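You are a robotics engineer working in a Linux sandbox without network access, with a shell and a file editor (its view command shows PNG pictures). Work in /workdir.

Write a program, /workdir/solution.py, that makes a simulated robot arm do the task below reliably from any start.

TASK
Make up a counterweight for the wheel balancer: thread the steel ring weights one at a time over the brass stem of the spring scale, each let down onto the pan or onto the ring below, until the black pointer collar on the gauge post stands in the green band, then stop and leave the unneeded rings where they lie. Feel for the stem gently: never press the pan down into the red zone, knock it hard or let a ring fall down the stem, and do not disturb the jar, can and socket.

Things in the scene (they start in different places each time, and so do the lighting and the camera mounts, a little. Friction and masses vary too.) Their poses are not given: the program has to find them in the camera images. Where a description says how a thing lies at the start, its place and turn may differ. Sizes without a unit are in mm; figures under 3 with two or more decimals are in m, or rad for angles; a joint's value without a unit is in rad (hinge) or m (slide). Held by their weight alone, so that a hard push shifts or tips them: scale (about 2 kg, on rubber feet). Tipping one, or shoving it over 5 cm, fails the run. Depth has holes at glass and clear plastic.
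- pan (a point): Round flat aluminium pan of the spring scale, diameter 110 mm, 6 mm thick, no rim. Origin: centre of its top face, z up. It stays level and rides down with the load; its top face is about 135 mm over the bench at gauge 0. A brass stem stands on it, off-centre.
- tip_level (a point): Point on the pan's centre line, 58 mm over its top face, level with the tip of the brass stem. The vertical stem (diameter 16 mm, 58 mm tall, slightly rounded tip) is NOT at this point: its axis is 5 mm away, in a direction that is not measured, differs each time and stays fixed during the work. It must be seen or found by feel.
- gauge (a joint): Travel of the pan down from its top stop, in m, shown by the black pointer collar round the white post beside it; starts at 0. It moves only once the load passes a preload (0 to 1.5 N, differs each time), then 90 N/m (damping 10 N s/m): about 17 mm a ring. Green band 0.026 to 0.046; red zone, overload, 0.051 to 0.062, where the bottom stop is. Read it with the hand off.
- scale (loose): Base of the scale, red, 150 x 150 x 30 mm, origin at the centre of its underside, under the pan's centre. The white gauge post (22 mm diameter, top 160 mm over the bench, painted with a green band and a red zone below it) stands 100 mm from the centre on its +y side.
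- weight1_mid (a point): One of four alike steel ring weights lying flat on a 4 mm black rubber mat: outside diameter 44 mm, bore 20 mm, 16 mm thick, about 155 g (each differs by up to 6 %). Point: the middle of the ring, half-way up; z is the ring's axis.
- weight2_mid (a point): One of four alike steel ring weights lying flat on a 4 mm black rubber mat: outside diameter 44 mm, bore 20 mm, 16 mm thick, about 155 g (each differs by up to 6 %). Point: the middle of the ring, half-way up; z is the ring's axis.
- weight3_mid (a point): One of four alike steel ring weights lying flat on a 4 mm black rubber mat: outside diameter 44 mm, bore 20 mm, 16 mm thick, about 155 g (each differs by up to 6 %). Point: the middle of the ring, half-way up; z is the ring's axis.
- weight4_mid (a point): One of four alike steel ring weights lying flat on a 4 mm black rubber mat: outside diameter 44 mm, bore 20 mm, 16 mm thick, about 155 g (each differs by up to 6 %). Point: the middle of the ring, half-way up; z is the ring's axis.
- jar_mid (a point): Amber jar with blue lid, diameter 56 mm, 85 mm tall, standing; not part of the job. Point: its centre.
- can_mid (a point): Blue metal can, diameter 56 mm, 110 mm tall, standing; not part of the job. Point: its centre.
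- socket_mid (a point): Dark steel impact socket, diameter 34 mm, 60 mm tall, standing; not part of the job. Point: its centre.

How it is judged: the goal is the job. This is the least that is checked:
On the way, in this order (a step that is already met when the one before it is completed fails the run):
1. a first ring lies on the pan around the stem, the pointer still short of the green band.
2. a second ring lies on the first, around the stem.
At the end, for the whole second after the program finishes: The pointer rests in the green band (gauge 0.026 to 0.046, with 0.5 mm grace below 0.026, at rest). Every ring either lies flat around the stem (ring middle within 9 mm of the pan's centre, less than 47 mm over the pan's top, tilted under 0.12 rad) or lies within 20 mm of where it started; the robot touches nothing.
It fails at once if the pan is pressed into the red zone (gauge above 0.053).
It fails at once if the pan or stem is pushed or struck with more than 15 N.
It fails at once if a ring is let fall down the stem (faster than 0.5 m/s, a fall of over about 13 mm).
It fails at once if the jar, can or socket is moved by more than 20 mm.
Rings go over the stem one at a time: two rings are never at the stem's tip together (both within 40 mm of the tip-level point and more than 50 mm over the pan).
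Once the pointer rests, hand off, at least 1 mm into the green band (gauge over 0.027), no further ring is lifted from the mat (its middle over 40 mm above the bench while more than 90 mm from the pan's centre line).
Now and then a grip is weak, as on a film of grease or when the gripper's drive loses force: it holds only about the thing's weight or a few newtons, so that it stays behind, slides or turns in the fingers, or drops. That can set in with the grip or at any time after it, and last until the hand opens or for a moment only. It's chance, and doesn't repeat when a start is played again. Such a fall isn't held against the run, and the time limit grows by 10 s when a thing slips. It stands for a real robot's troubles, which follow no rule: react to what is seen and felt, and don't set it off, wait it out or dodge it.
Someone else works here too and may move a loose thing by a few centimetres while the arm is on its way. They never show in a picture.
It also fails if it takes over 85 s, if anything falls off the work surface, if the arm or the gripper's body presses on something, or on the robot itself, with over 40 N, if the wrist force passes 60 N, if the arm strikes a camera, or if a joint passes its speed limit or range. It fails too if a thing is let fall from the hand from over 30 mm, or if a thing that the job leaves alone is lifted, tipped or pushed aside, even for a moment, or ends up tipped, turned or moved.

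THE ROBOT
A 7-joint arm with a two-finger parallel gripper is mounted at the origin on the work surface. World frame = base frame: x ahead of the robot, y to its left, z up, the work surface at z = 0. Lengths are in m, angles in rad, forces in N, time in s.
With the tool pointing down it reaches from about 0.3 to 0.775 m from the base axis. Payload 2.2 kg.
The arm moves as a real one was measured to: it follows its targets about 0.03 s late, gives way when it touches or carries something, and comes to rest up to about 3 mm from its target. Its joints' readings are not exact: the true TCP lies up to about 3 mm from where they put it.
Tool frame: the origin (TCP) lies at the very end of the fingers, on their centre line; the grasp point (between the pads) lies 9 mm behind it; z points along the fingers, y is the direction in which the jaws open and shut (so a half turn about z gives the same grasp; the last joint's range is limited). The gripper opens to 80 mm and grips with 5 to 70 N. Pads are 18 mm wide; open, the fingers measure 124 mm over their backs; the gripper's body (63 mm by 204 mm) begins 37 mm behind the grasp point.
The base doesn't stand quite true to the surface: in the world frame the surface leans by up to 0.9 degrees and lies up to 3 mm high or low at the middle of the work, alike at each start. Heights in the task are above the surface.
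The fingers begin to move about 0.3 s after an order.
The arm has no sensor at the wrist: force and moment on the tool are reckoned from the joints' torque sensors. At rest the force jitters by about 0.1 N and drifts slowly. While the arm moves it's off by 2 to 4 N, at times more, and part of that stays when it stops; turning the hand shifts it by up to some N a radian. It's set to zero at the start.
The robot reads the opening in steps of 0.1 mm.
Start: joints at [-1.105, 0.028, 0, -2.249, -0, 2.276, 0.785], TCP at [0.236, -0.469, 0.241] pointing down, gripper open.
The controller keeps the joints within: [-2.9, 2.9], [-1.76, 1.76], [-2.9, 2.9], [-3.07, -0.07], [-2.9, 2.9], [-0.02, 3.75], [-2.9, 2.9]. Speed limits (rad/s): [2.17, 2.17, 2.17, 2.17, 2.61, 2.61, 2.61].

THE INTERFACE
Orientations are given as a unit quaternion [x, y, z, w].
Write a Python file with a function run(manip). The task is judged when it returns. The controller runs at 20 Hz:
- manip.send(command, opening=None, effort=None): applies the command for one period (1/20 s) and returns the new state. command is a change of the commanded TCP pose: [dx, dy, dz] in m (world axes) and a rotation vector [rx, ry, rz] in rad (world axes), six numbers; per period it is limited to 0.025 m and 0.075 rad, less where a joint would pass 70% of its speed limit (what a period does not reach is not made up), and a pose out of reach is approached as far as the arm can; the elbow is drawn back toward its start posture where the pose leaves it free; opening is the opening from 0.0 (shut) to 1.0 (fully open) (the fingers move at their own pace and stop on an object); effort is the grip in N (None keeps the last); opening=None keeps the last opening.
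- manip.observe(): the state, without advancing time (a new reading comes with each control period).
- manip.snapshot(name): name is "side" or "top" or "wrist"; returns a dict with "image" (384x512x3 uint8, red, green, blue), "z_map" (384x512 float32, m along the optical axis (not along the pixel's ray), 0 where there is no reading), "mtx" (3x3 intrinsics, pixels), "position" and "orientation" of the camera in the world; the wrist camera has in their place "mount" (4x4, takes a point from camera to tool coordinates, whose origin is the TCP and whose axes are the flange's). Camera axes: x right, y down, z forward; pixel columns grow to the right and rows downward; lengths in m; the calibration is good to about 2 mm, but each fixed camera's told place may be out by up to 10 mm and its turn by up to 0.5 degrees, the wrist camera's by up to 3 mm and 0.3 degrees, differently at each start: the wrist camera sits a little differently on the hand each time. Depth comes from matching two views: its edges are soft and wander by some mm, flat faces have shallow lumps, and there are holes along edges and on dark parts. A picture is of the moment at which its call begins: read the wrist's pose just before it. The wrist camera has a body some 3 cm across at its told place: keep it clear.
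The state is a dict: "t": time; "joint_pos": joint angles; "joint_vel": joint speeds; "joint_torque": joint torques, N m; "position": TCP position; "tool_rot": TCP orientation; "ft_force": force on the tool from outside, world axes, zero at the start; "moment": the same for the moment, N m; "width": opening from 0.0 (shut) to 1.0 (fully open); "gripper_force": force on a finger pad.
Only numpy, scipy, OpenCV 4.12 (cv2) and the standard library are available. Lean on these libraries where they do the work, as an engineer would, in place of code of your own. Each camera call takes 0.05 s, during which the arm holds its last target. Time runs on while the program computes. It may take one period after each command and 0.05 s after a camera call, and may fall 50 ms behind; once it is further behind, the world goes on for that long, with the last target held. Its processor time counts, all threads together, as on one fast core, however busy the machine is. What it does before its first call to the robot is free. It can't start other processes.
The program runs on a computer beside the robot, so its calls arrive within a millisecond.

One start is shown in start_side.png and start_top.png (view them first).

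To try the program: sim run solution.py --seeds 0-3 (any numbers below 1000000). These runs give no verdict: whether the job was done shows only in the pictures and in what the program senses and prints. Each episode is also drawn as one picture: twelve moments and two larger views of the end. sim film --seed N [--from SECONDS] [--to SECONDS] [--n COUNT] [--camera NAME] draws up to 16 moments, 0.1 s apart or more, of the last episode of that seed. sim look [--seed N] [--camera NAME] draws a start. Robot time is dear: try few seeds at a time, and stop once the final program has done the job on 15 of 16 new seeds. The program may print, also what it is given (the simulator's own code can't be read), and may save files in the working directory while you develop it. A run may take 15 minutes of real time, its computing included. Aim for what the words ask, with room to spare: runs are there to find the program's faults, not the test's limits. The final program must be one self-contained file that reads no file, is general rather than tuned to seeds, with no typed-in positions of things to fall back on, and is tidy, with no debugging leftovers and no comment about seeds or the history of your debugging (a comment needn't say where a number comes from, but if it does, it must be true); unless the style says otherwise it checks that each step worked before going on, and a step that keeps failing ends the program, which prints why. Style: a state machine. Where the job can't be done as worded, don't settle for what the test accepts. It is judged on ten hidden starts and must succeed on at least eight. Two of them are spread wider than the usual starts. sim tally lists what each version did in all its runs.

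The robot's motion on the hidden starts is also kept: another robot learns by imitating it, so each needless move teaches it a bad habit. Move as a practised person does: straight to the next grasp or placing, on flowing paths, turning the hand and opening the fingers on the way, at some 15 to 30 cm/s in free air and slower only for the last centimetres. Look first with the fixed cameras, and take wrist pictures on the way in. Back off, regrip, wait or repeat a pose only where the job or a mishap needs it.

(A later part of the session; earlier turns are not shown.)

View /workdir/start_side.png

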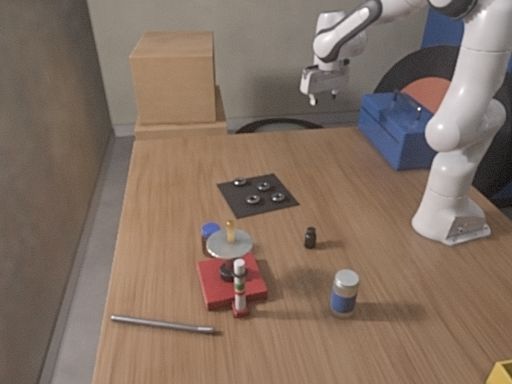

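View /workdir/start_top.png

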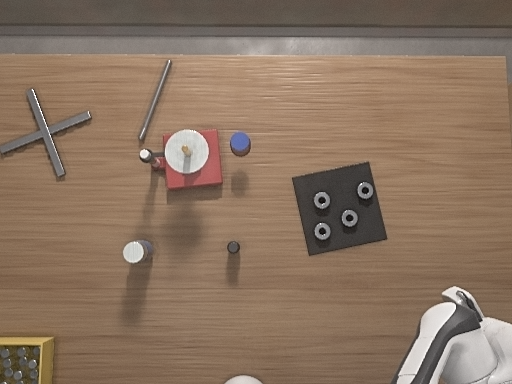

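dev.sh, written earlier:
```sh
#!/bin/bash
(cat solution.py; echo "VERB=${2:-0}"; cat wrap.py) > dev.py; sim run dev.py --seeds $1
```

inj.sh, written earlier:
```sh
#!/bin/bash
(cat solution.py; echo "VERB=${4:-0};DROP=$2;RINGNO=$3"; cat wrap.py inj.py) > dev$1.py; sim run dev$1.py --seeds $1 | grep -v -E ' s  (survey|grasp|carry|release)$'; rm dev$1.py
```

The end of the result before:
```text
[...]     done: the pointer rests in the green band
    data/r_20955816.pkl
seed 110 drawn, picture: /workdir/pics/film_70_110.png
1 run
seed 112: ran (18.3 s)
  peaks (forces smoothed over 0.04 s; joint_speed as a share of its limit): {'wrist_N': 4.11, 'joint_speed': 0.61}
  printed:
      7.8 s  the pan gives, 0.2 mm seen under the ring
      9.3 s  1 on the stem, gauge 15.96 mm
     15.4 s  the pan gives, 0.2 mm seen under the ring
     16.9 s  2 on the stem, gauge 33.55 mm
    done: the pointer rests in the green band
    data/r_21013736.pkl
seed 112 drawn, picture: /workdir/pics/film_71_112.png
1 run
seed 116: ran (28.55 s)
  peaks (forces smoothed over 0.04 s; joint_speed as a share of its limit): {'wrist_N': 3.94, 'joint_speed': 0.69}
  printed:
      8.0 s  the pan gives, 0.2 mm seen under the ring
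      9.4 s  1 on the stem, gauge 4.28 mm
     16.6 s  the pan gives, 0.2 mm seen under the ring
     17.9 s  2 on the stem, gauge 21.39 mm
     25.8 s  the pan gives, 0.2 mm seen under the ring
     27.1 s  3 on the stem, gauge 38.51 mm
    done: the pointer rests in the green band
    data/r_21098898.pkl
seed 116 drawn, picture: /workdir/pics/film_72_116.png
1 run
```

```bash
cd /workdir; sed -i 's/(survey|grasp|carry|release)/(survey|grasp|carry|release|choose|line_up|let_down)/' inj.sh; ./inj.sh 24 0.07 1; ./inj.sh 26 0.40 1; ./inj.sh 27 0.215 0
```

```text
seed 24: ran (27.35 s)
  peaks (forces smoothed over 0.04 s; joint_speed as a share of its limit): {'wrist_N': 3.98, 'joint_speed': 0.67}; upsets: ['scale was moved 35 mm at 5.3 s']
  printed:
      0.0 s  reach
      8.1 s  the pan gives, 0.2 mm seen under the ring
      8.6 s  read
      9.5 s  1 on the stem, gauge 3.26 mm
      9.5 s  reach
    INJECT 14.95 [0.564 0.171 0.25 ] [0.566 0.229 0.134]
     15.7 s  lost
     15.7 s  the ring slipped from the fingers
     16.2 s  read
     16.9 s  2 on the stem, gauge 19.69 mm
     16.9 s  reach
     24.6 s  the pan gives, 0.2 mm seen under the ring
     25.1 s  read
     25.9 s  3 on the stem, gauge 36.26 mm
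    done: the pointer rests in the green band
    data/r_21169877.pkl
seed 24 drawn, picture: /workdir/pics/film_73_24.png
1 run
seed 26: ran (30.95 s, 0.05 s of it while the program computed)
  peaks (forces smoothed over 0.04 s; joint_speed as a share of its limit): {'wrist_N': 4.1, 'joint_speed': 0.65}
  printed:
      0.0 s  reach
      7.9 s  the pan gives, 0.3 mm seen under the ring
      8.4 s  read
      9.3 s  1 on the stem, gauge 8.57 mm
      9.3 s  reach
    INJECT 12.65 [ 0.517 -0.137  0.08 ] [0.49  0.211 0.128]
     13.3 s  lost
     13.3 s  the ring slipped from the fingers
     13.8 s  search
     14.7 s  reach
     19.9 s  the pan gives, 0.6 mm seen under the ring
     20.4 s  read
     21.4 s  2 on the stem, gauge 25.04 mm
     21.4 s  reach
     28.1 s  the pan gives, 0.5 mm seen under the ring
     28.6 s  read
     29.5 s  3 on the stem, gauge 39.86 mm
    done: the pointer rests in the green band
    data/r_21277134.pkl
seed 26 drawn, picture: /workdir/pics/film_74_26.png
1 run
seed 27: ran (33.22 s, 0.37 s of it while the program computed)
  peaks (forces smoothed over 0.04 s; joint_speed as a share of its limit): {'wrist_N': 4.09, 'joint_speed': 0.68}; upsets: ['scale was moved 32 mm at 4.1 s']
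  printed:
      0.0 s  reach
    INJECT 4.6083 [ 0.45  -0.119  0.174] [0.484 0.072 0.135]
      5.3 s  lost
      5.3 s  the ring slipped from the fingers
      5.8 s  read
      6.5 s  the ring is not on the stack
      6.5 s  search
      9.9 s  reach
     16.5 s  the pan gives, 0.4 mm seen under the ring
     17.0 s  read
     18.0 s  1 on the stem, gauge 8.32 mm
     18.0 s  reach
     23.8 s  the pan gives, 0.1 mm seen under the ring
     24.3 s  read
     25.2 s  2 on the stem, gauge 25.81 mm
     25.2 s  reach
     30.4 s  the pan gives, 0.2 mm seen under the ring
     30.9 s  read
     31.8 s  3 on the stem, gauge 39.78 mm
    done: the pointer rests in the green band
    data/r_21356809.pkl
seed 27 drawn, picture: /workdir/pics/film_75_27.png
1 run
```

```bash
cd /workdir; rm -f data/r_*; sim run solution.py --seeds 5000-5015 > final.txt; grep -v -E ' s  (survey|grasp|carry|release|read|choose|reach|line_up|let_down)$|printed:|drawn' final.txt
python3 - <<'E'
import cv2,glob,numpy as np,re
fs=re.findall(r'picture: (\S+)',open('final.txt').read())
for k in range(2):
    ims=[]
    for f in fs[k*8:k*8+8]:
        im=cv2.resize(cv2.imread(f)[675:],None,fx=.8,fy=.8,interpolation=cv2.INTER_AREA);cv2.putText(im,f[-8:-4],(5,45),0,.8,(0,255,255),2);ims.append(im)
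    cv2.imwrite('m%d.png'%k,np.vstack([np.hstack(ims[i:i+2]) for i in range(0,8,2)]))
E
```

View /workdir/m0.png

View /workdir/m1.png

```text
seed 5000: ran (18.35 s)
  peaks (forces smoothed over 0.04 s; joint_speed as a share of its limit): {'wrist_N': 4.08, 'joint_speed': 0.59}; upsets: ['scale was moved 32 mm at 2.7 s']
      8.1 s  the pan gives, 0.1 mm seen under the ring
      9.4 s  1 on the stem, gauge 16.18 mm
     15.6 s  the pan gives, 0.1 mm seen under the ring
     17.0 s  2 on the stem, gauge 33.67 mm
    done: the pointer rests in the green band
seed 5001: ran (18.2 s)
  peaks (forces smoothed over 0.04 s; joint_speed as a share of its limit): {'wrist_N': 4.01, 'joint_speed': 0.61}
      7.8 s  the pan gives, 0.1 mm seen under the ring
      9.2 s  1 on the stem, gauge 16.31 mm
     15.4 s  the pan gives, 0.2 mm seen under the ring
     16.9 s  2 on the stem, gauge 32.83 mm
    done: the pointer rests in the green band
seed 5002: ran (19.65 s)
  peaks (forces smoothed over 0.04 s; joint_speed as a share of its limit): {'wrist_N': 3.97, 'joint_speed': 0.69}; upsets: ['scale was moved 31 mm at 5.1 s']
      7.9 s  the pan gives, 0.3 mm seen under the ring
      9.3 s  1 on the stem, gauge 13.40 mm
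     16.9 s  the pan gives, 0.2 mm seen under the ring
     18.3 s  2 on the stem, gauge 30.00 mm
    done: the pointer rests in the green band
seed 5003: ran (27.7 s)
  peaks (forces smoothed over 0.04 s; joint_speed as a share of its limit): {'wrist_N': 4.04, 'joint_speed': 0.63}; upsets: ['scale was moved 25 mm at 6.2 s']
      8.2 s  the pan gives, 0.3 mm seen under the ring
      9.7 s  1 on the stem, gauge 4.22 mm
     17.1 s  the pan gives, 0.3 mm seen under the ring
     18.6 s  2 on the stem, gauge 21.75 mm
     25.0 s  the pan gives, 0.2 mm seen under the ring
     26.4 s  3 on the stem, gauge 38.93 mm
    done: the pointer rests in the green band
seed 5004: ran (27.85 s)
  peaks (forces smoothed over 0.04 s; joint_speed as a share of its limit): {'wrist_N': 4.05, 'joint_speed': 0.64}
      8.0 s  the pan gives, 0.3 mm seen under the ring
      9.4 s  1 on the stem, gauge 2.54 mm
     16.6 s  the pan gives, 0.3 mm seen under the ring
     17.9 s  2 on the stem, gauge 18.63 mm
     25.1 s  the pan gives, 0.3 mm seen under the ring
     26.5 s  3 on the stem, gauge 34.93 mm
    done: the pointer rests in the green band
seed 5005: ran (25.7 s)
  peaks (forces smoothed over 0.04 s; joint_speed as a share of its limit): {'wrist_N': 4.05, 'joint_speed': 0.62}
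      7.7 s  the pan gives, 0.2 mm seen under the ring
      9.1 s  1 on the stem, gauge 4.70 mm
     15.2 s  the pan gives, 0.4 mm seen under the ring
     16.6 s  2 on the stem, gauge 21.19 mm
     23.0 s  the pan gives, 0.4 mm seen under the ring
     24.4 s  3 on the stem, gauge 38.84 mm
    done: the pointer rests in the green band
seed 5006: ran (19.6 s, 0.05 s of it while the program computed)
  peaks (forces smoothed over 0.04 s; joint_speed as a share of its limit): {'wrist_N': 3.92, 'joint_speed': 0.63}
      8.3 s  the pan gives, 0.3 mm seen under the ring
      9.7 s  1 on the stem, gauge 16.05 mm
     16.8 s  the pan gives, 0.3 mm seen under the ring
     18.2 s  2 on the stem, gauge 32.30 mm
    done: the pointer rests in the green band
seed 5007: ran (26.1 s)
  peaks (forces smoothed over 0.04 s; joint_speed as a share of its limit): {'wrist_N': 4.05, 'joint_speed': 0.66}
      7.7 s  the pan gives, 0.1 mm seen under the ring
      9.1 s  1 on the stem, gauge 3.96 mm
     15.4 s  the pan gives, 0.2 mm seen under the ring
     16.9 s  2 on the stem, gauge 21.28 mm
     23.4 s  the pan gives, 0.3 mm seen under the ring
     24.8 s  3 on the stem, gauge 38.47 mm
    done: the pointer rests in the green band
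seed 5008: ran (18.55 s)
  peaks (forces smoothed over 0.04 s; joint_speed as a share of its limit): {'wrist_N': 4.1, 'joint_speed': 0.63}
      7.8 s  the pan gives, 0.0 mm seen under the ring
      9.2 s  1 on the stem, gauge 16.45 mm
     15.8 s  the pan gives, 0.0 mm seen under the ring
     17.2 s  2 on the stem, gauge 32.94 mm
    done: the pointer rests in the green band
seed 5009: ran (19.0 s)
  peaks (forces smoothed over 0.04 s; joint_speed as a share of its limit): {'wrist_N': 4.0, 'joint_speed': 0.67}; upsets: ['scale was moved 29 mm at 4.7 s']
      7.6 s  the pan gives, 0.3 mm seen under the ring
      9.1 s  1 on the stem, gauge 12.87 mm
     16.2 s  the pan gives, 0.1 mm seen under the ring
     17.6 s  2 on the stem, gauge 29.91 mm
    done: the pointer rests in the green band
seed 5010: ran (26.55 s)
  peaks (forces smoothed over 0.04 s; joint_speed as a share of its limit): {'wrist_N': 4.02, 'joint_speed': 0.65}; upsets: ['scale was moved 34 mm at 5.2 s']
      8.0 s  the pan gives, 0.2 mm seen under the ring
      9.4 s  1 on the stem, gauge 4.25 mm
     15.9 s  the pan gives, 0.4 mm seen under the ring
     17.4 s  2 on the stem, gauge 20.59 mm
     23.9 s  the pan gives, 0.3 mm seen under the ring
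     25.2 s  3 on the stem, gauge 37.49 mm
    done: the pointer rests in the green band
seed 5011: ran (18.4 s)
  peaks (forces smoothed over 0.04 s; joint_speed as a share of its limit): {'wrist_N': 4.07, 'joint_speed': 0.6}
      7.9 s  the pan gives, 0.3 mm seen under the ring
      9.4 s  1 on the stem, gauge 12.29 mm
     15.7 s  the pan gives, 0.3 mm seen under the ring
     17.1 s  2 on the stem, gauge 28.13 mm
    done: the pointer rests in the green band
seed 5012: ran (28.8 s)
  peaks (forces smoothed over 0.04 s; joint_speed as a share of its limit): {'wrist_N': 3.97, 'joint_speed': 0.64}
      8.2 s  the pan gives, 0.2 mm seen under the ring
      9.7 s  1 on the stem, gauge 3.25 mm
     17.1 s  the pan gives, 0.5 mm seen under the ring
     18.6 s  2 on the stem, gauge 19.94 mm
     26.1 s  the pan gives, 0.5 mm seen under the ring
     27.4 s  3 on the stem, gauge 37.61 mm
    done: the pointer rests in the green band
seed 5013: ran (34.45 s)
  peaks (forces smoothed over 0.04 s; joint_speed as a share of its limit): {'wrist_N': 4.09, 'joint_speed': 0.65}; upsets: ['scale was moved 25 mm at 9.7 s']
      3.9 s  lost
      3.9 s  the ring slipped from the fingers
      4.4 s  search
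     11.7 s  back_off
     11.7 s  the ring did not go down the stem
     14.9 s  the pan gives, 0.2 mm seen under the ring
     16.4 s  1 on the stem, gauge 3.00 mm
     23.3 s  the pan gives, 0.3 mm seen under the ring
     24.7 s  2 on the stem, gauge 19.58 mm
     31.8 s  the pan gives, 0.2 mm seen under the ring
     33.1 s  3 on the stem, gauge 37.23 mm
    done: the pointer rests in the green band
seed 5014: ran (25.5 s)
  peaks (forces smoothed over 0.04 s; joint_speed as a share of its limit): {'wrist_N': 3.98, 'joint_speed': 0.64}
      7.5 s  the pan gives, -0.0 mm seen under the ring
      8.9 s  1 on the stem, gauge 3.52 mm
     15.9 s  the pan gives, 0.2 mm seen under the ring
     17.3 s  2 on the stem, gauge 19.72 mm
     22.8 s  the pan gives, 0.1 mm seen under the ring
     24.1 s  3 on the stem, gauge 36.04 mm
    done: the pointer rests in the green band
seed 5015: ran (18.31 s, 0.06 s of it while the program computed)
  peaks (forces smoothed over 0.04 s; joint_speed as a share of its limit): {'wrist_N': 3.98, 'joint_speed': 0.7}; upsets: ['scale was moved 31 mm at 5.7 s']
      7.6 s  the pan gives, 0.3 mm seen under the ring
      9.0 s  1 on the stem, gauge 9.56 mm
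     15.6 s  the pan gives, 0.3 mm seen under the ring
     17.0 s  2 on the stem, gauge 26.52 mm
    done: the pointer rests in the green band
16 run
```

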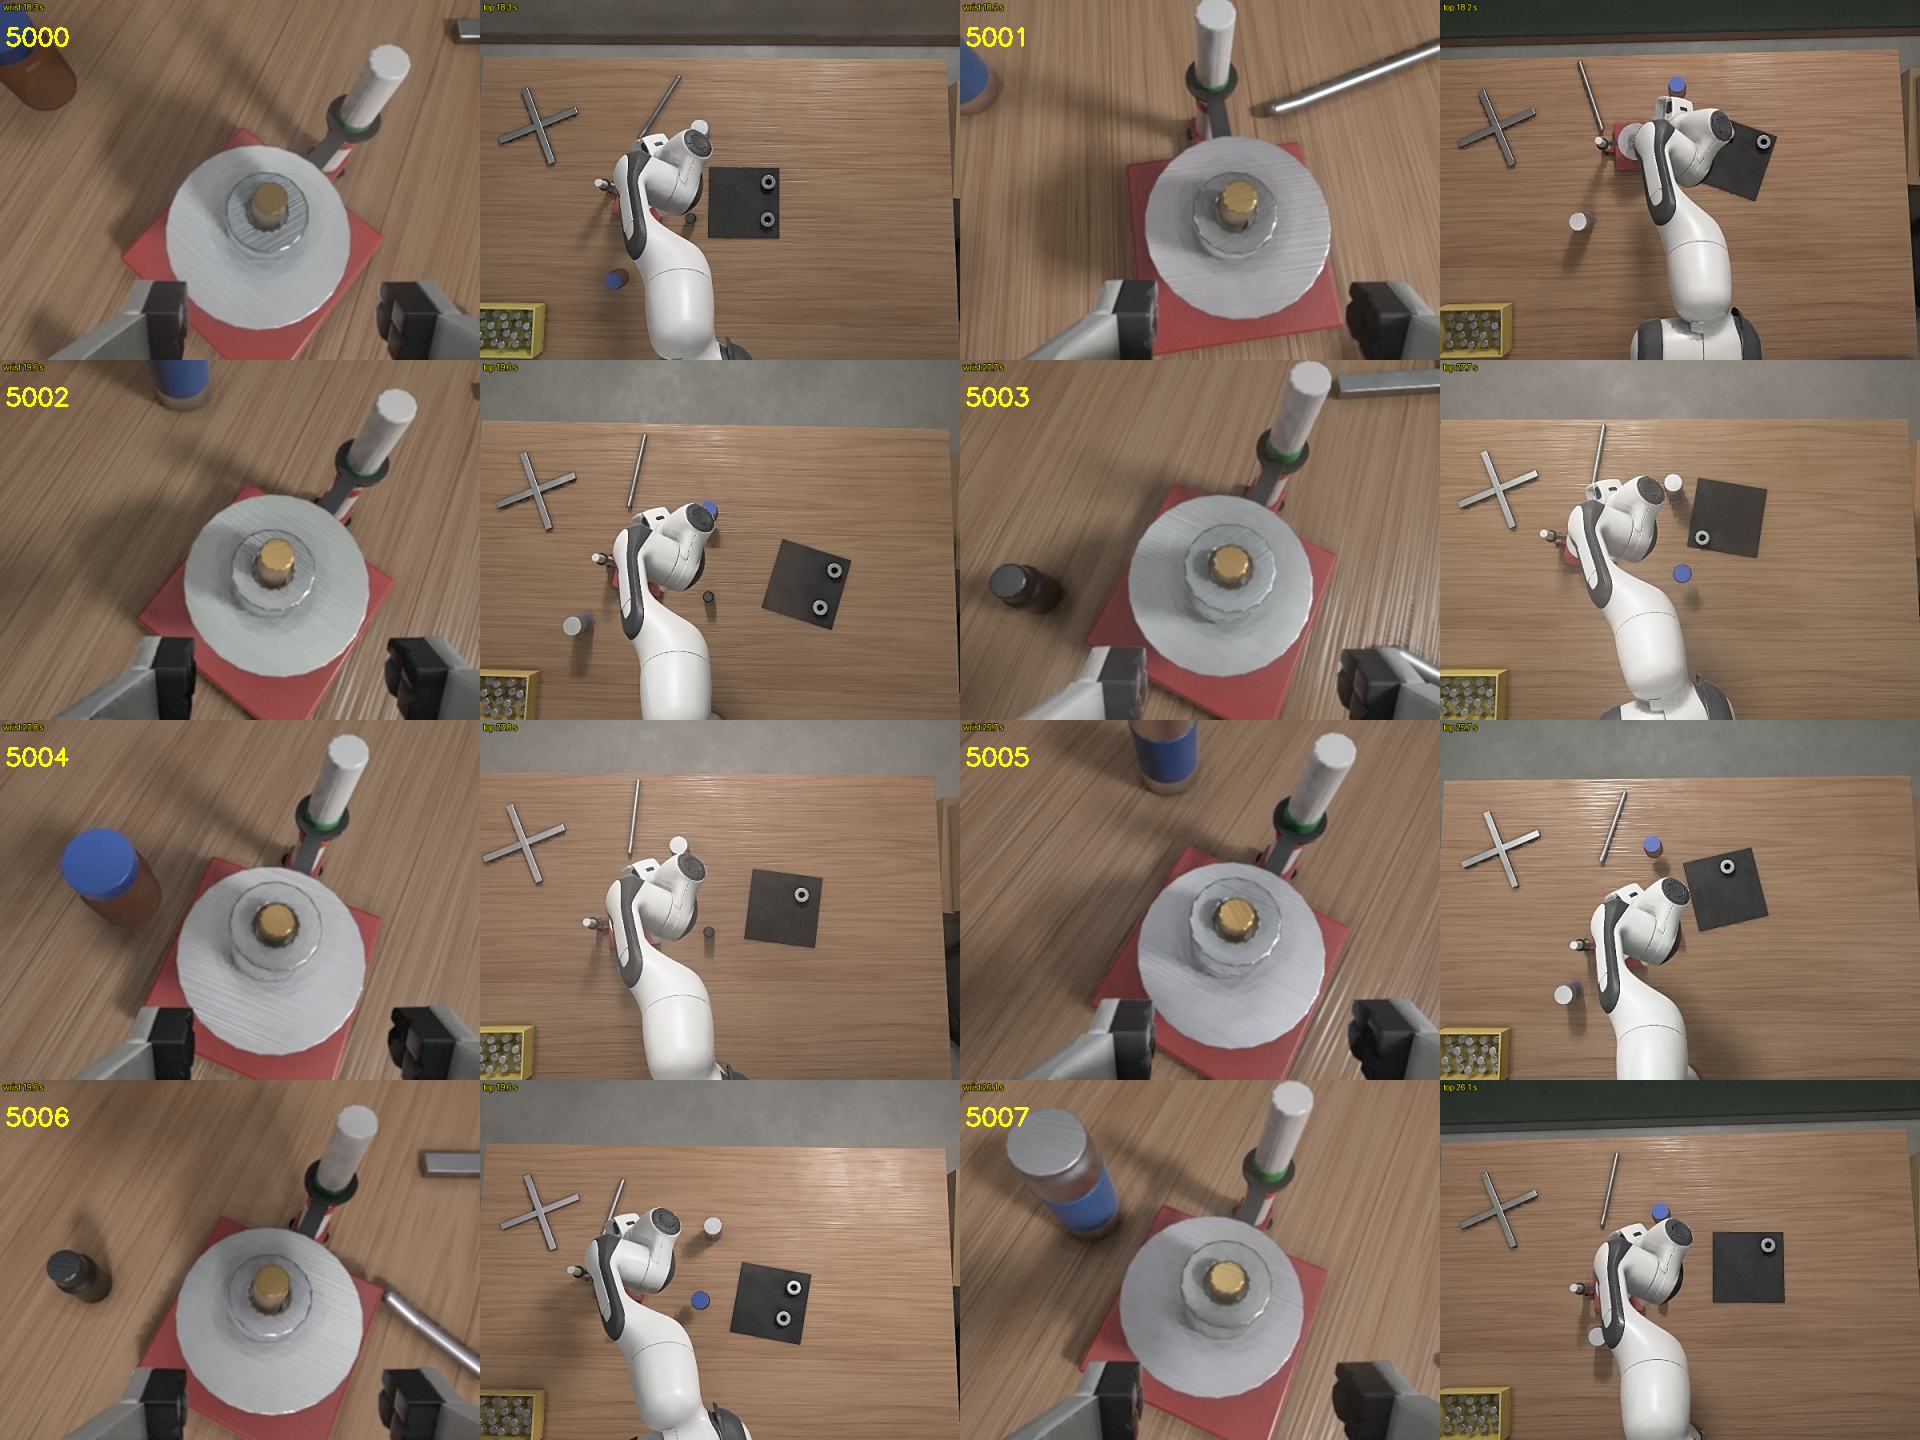

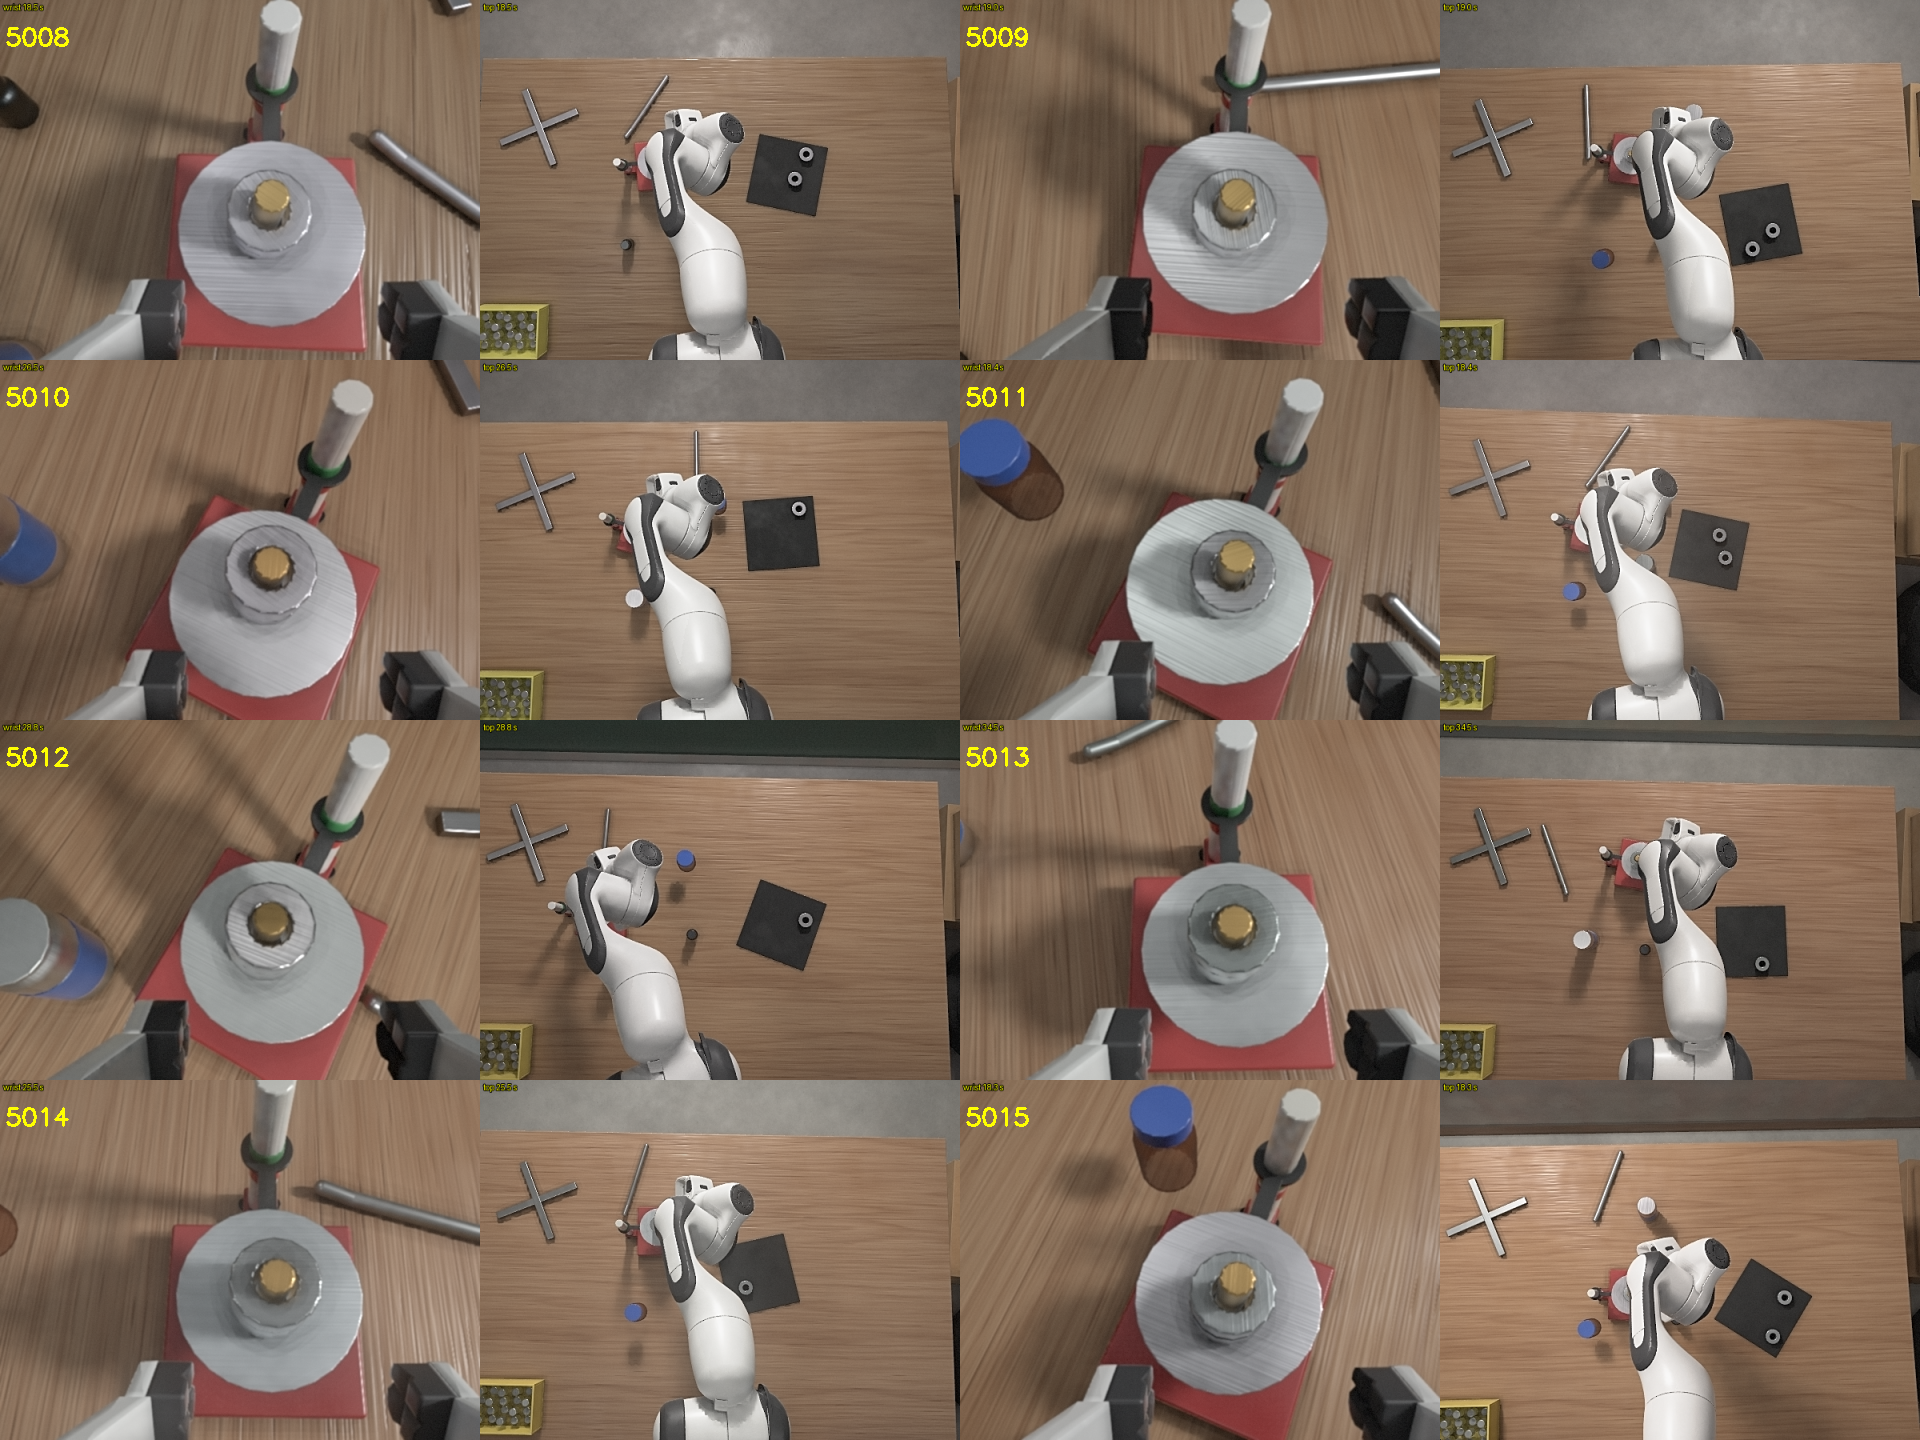

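```bash
cd /workdir; sed -n '/^seed 5013: /,/1 on the stem/p' final.txt; sim film --seed 5013 --from 9.2 --to 13.7 --n 16 --camera wrist; cp $(ls -t pics/part_*5013.png | head -1) m0.png; sim film --seed 5013 --from 3.3 --to 4.8 --n 12 --camera wrist; cp $(ls -t pics/part_*5013.png | head -1) m1.png; sim tally | tail -8
```

View /workdir/m0.png

View /workdir/m1.png

```text
seed 5013: ran (34.45 s)
  peaks (forces smoothed over 0.04 s; joint_speed as a share of its limit): {'wrist_N': 4.09, 'joint_speed': 0.65}; upsets: ['scale was moved 25 mm at 9.7 s']
  printed:
      0.0 s  survey
      0.0 s  choose
      0.0 s  reach
      3.4 s  grasp
      3.6 s  carry
      3.9 s  lost
      3.9 s  the ring slipped from the fingers
      4.4 s  search
      5.5 s  choose
      5.5 s  reach
      7.0 s  grasp
      7.3 s  carry
      8.7 s  line_up
     11.7 s  back_off
     11.7 s  the ring did not go down the stem
     12.7 s  line_up
     13.7 s  let_down
     14.9 s  the pan gives, 0.2 mm seen under the ring
     14.9 s  release
     15.4 s  read
     16.4 s  1 on the stem, gauge 3.00 mm
picture: /workdir/pics/part_3_5013.png
picture: /workdir/pics/part_4_5013.png
version 13, dev25.py: 1 runs, on seeds 25; peak wrist force 5 N, highest fall 36 mm, largest shift of a thing to be left alone 0 mm
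version 14, probe0.py: 40 runs, on seeds 100-139; peak wrist force 0 N, highest fall 0 mm, largest shift of a thing to be left alone 0 mm
version 15, dev2.py: 1 runs, on seeds 9; peak wrist force 4 N, highest fall 0 mm, largest shift of a thing to be left alone 0 mm
version 16, dev.py: 4 runs, on seeds 1,110,112,116; peak wrist force 4 N, highest fall 0 mm, largest shift of a thing to be left alone 0 mm
version 17, dev24.py: 1 runs, on seeds 24; peak wrist force 4 N, highest fall 33 mm, largest shift of a thing to be left alone 0 mm
version 18, dev26.py: 1 runs, on seeds 26; peak wrist force 4 N, highest fall 96 mm, largest shift of a thing to be left alone 0 mm
version 19, dev27.py: 1 runs, on seeds 27; peak wrist force 4 N, highest fall 153 mm, largest shift of a thing to be left alone 0 mm
version 20, solution.py as it stands: 16 runs, on seeds 5000-5015; peak wrist force 4 N, highest fall 0 mm, largest shift of a thing to be left alone 0 mm
```

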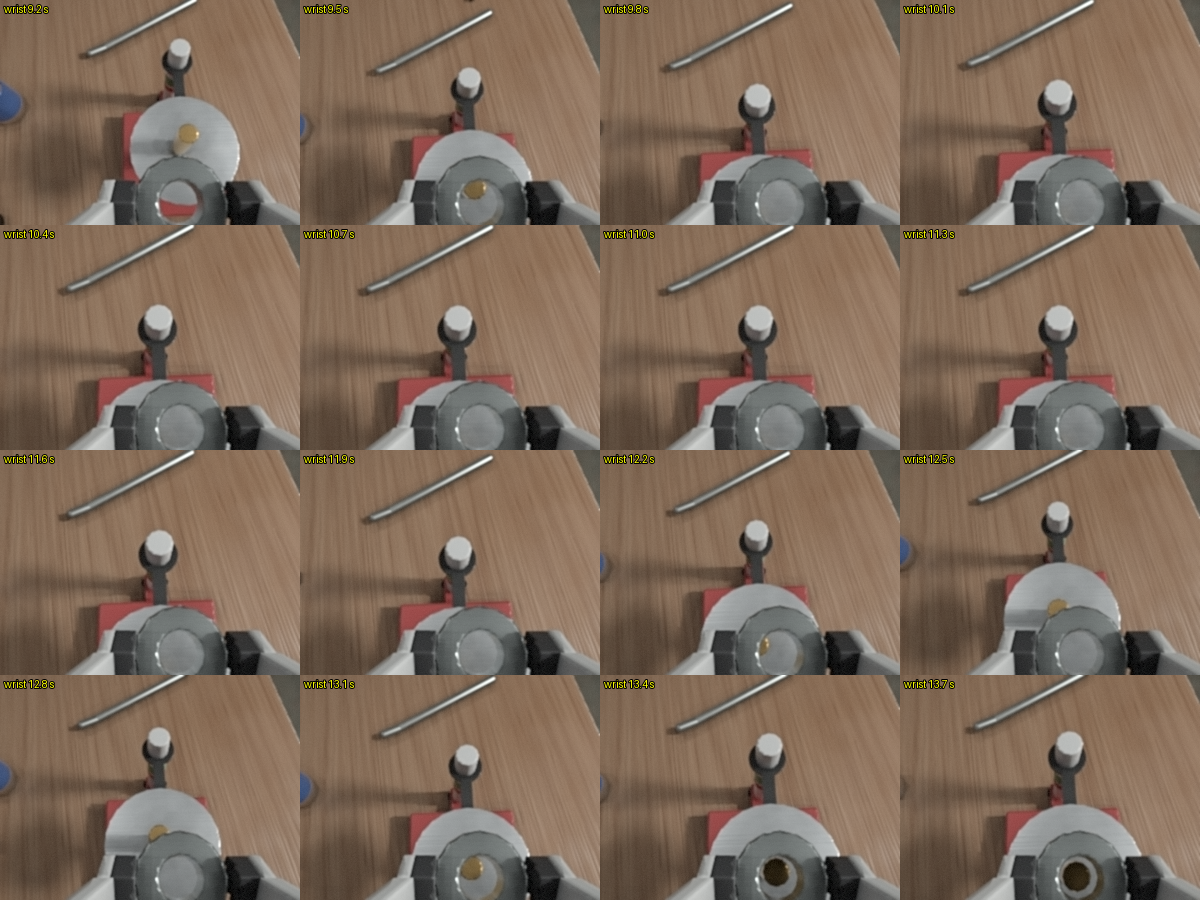

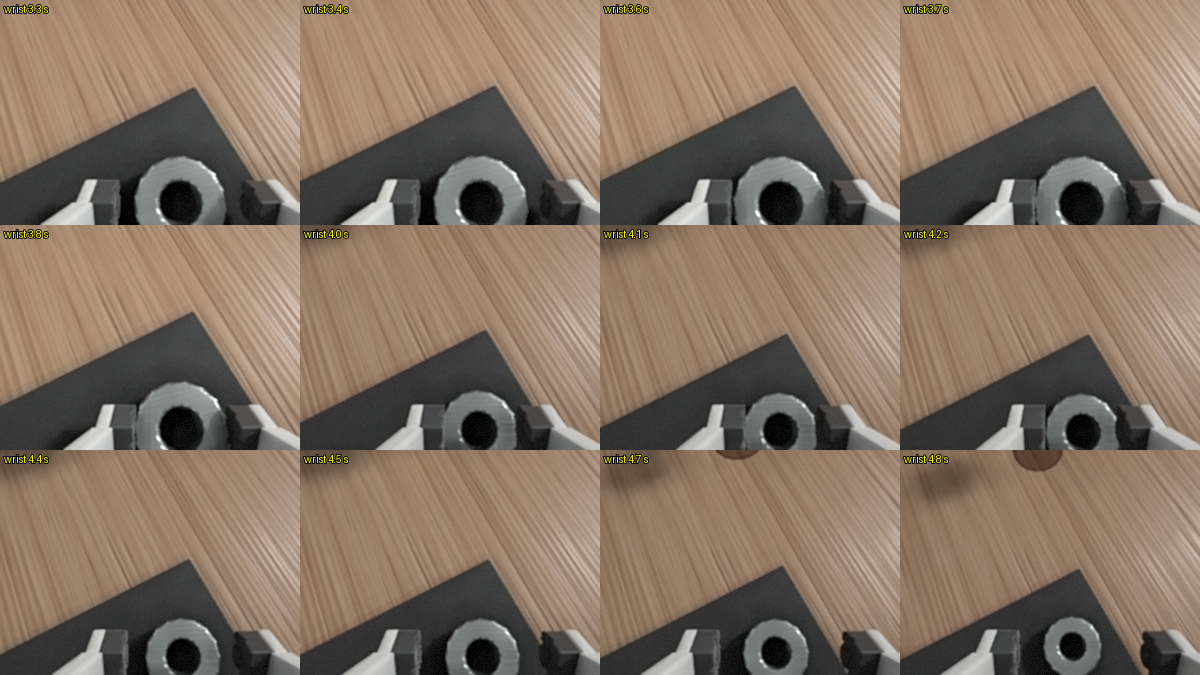

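```bash
cd /workdir; rm -rf data __pycache__ dev*.py dev.sh inj* probe*.py t[0-9].py v*.py wrap.py ed.py kin.py dyn.py m*.png final.txt; ls; grep -n -i -E 'seed|debug|open\(|pickle' solution.py; sim tally | tail -1
```

```text
pics
solution.py
start_side.png
start_top.png
version 20, solution.py as it stands: 16 runs, on seeds 5000-5015; peak wrist force 4 N, highest fall 0 mm, largest shift of a thing to be left alone 0 mm
```

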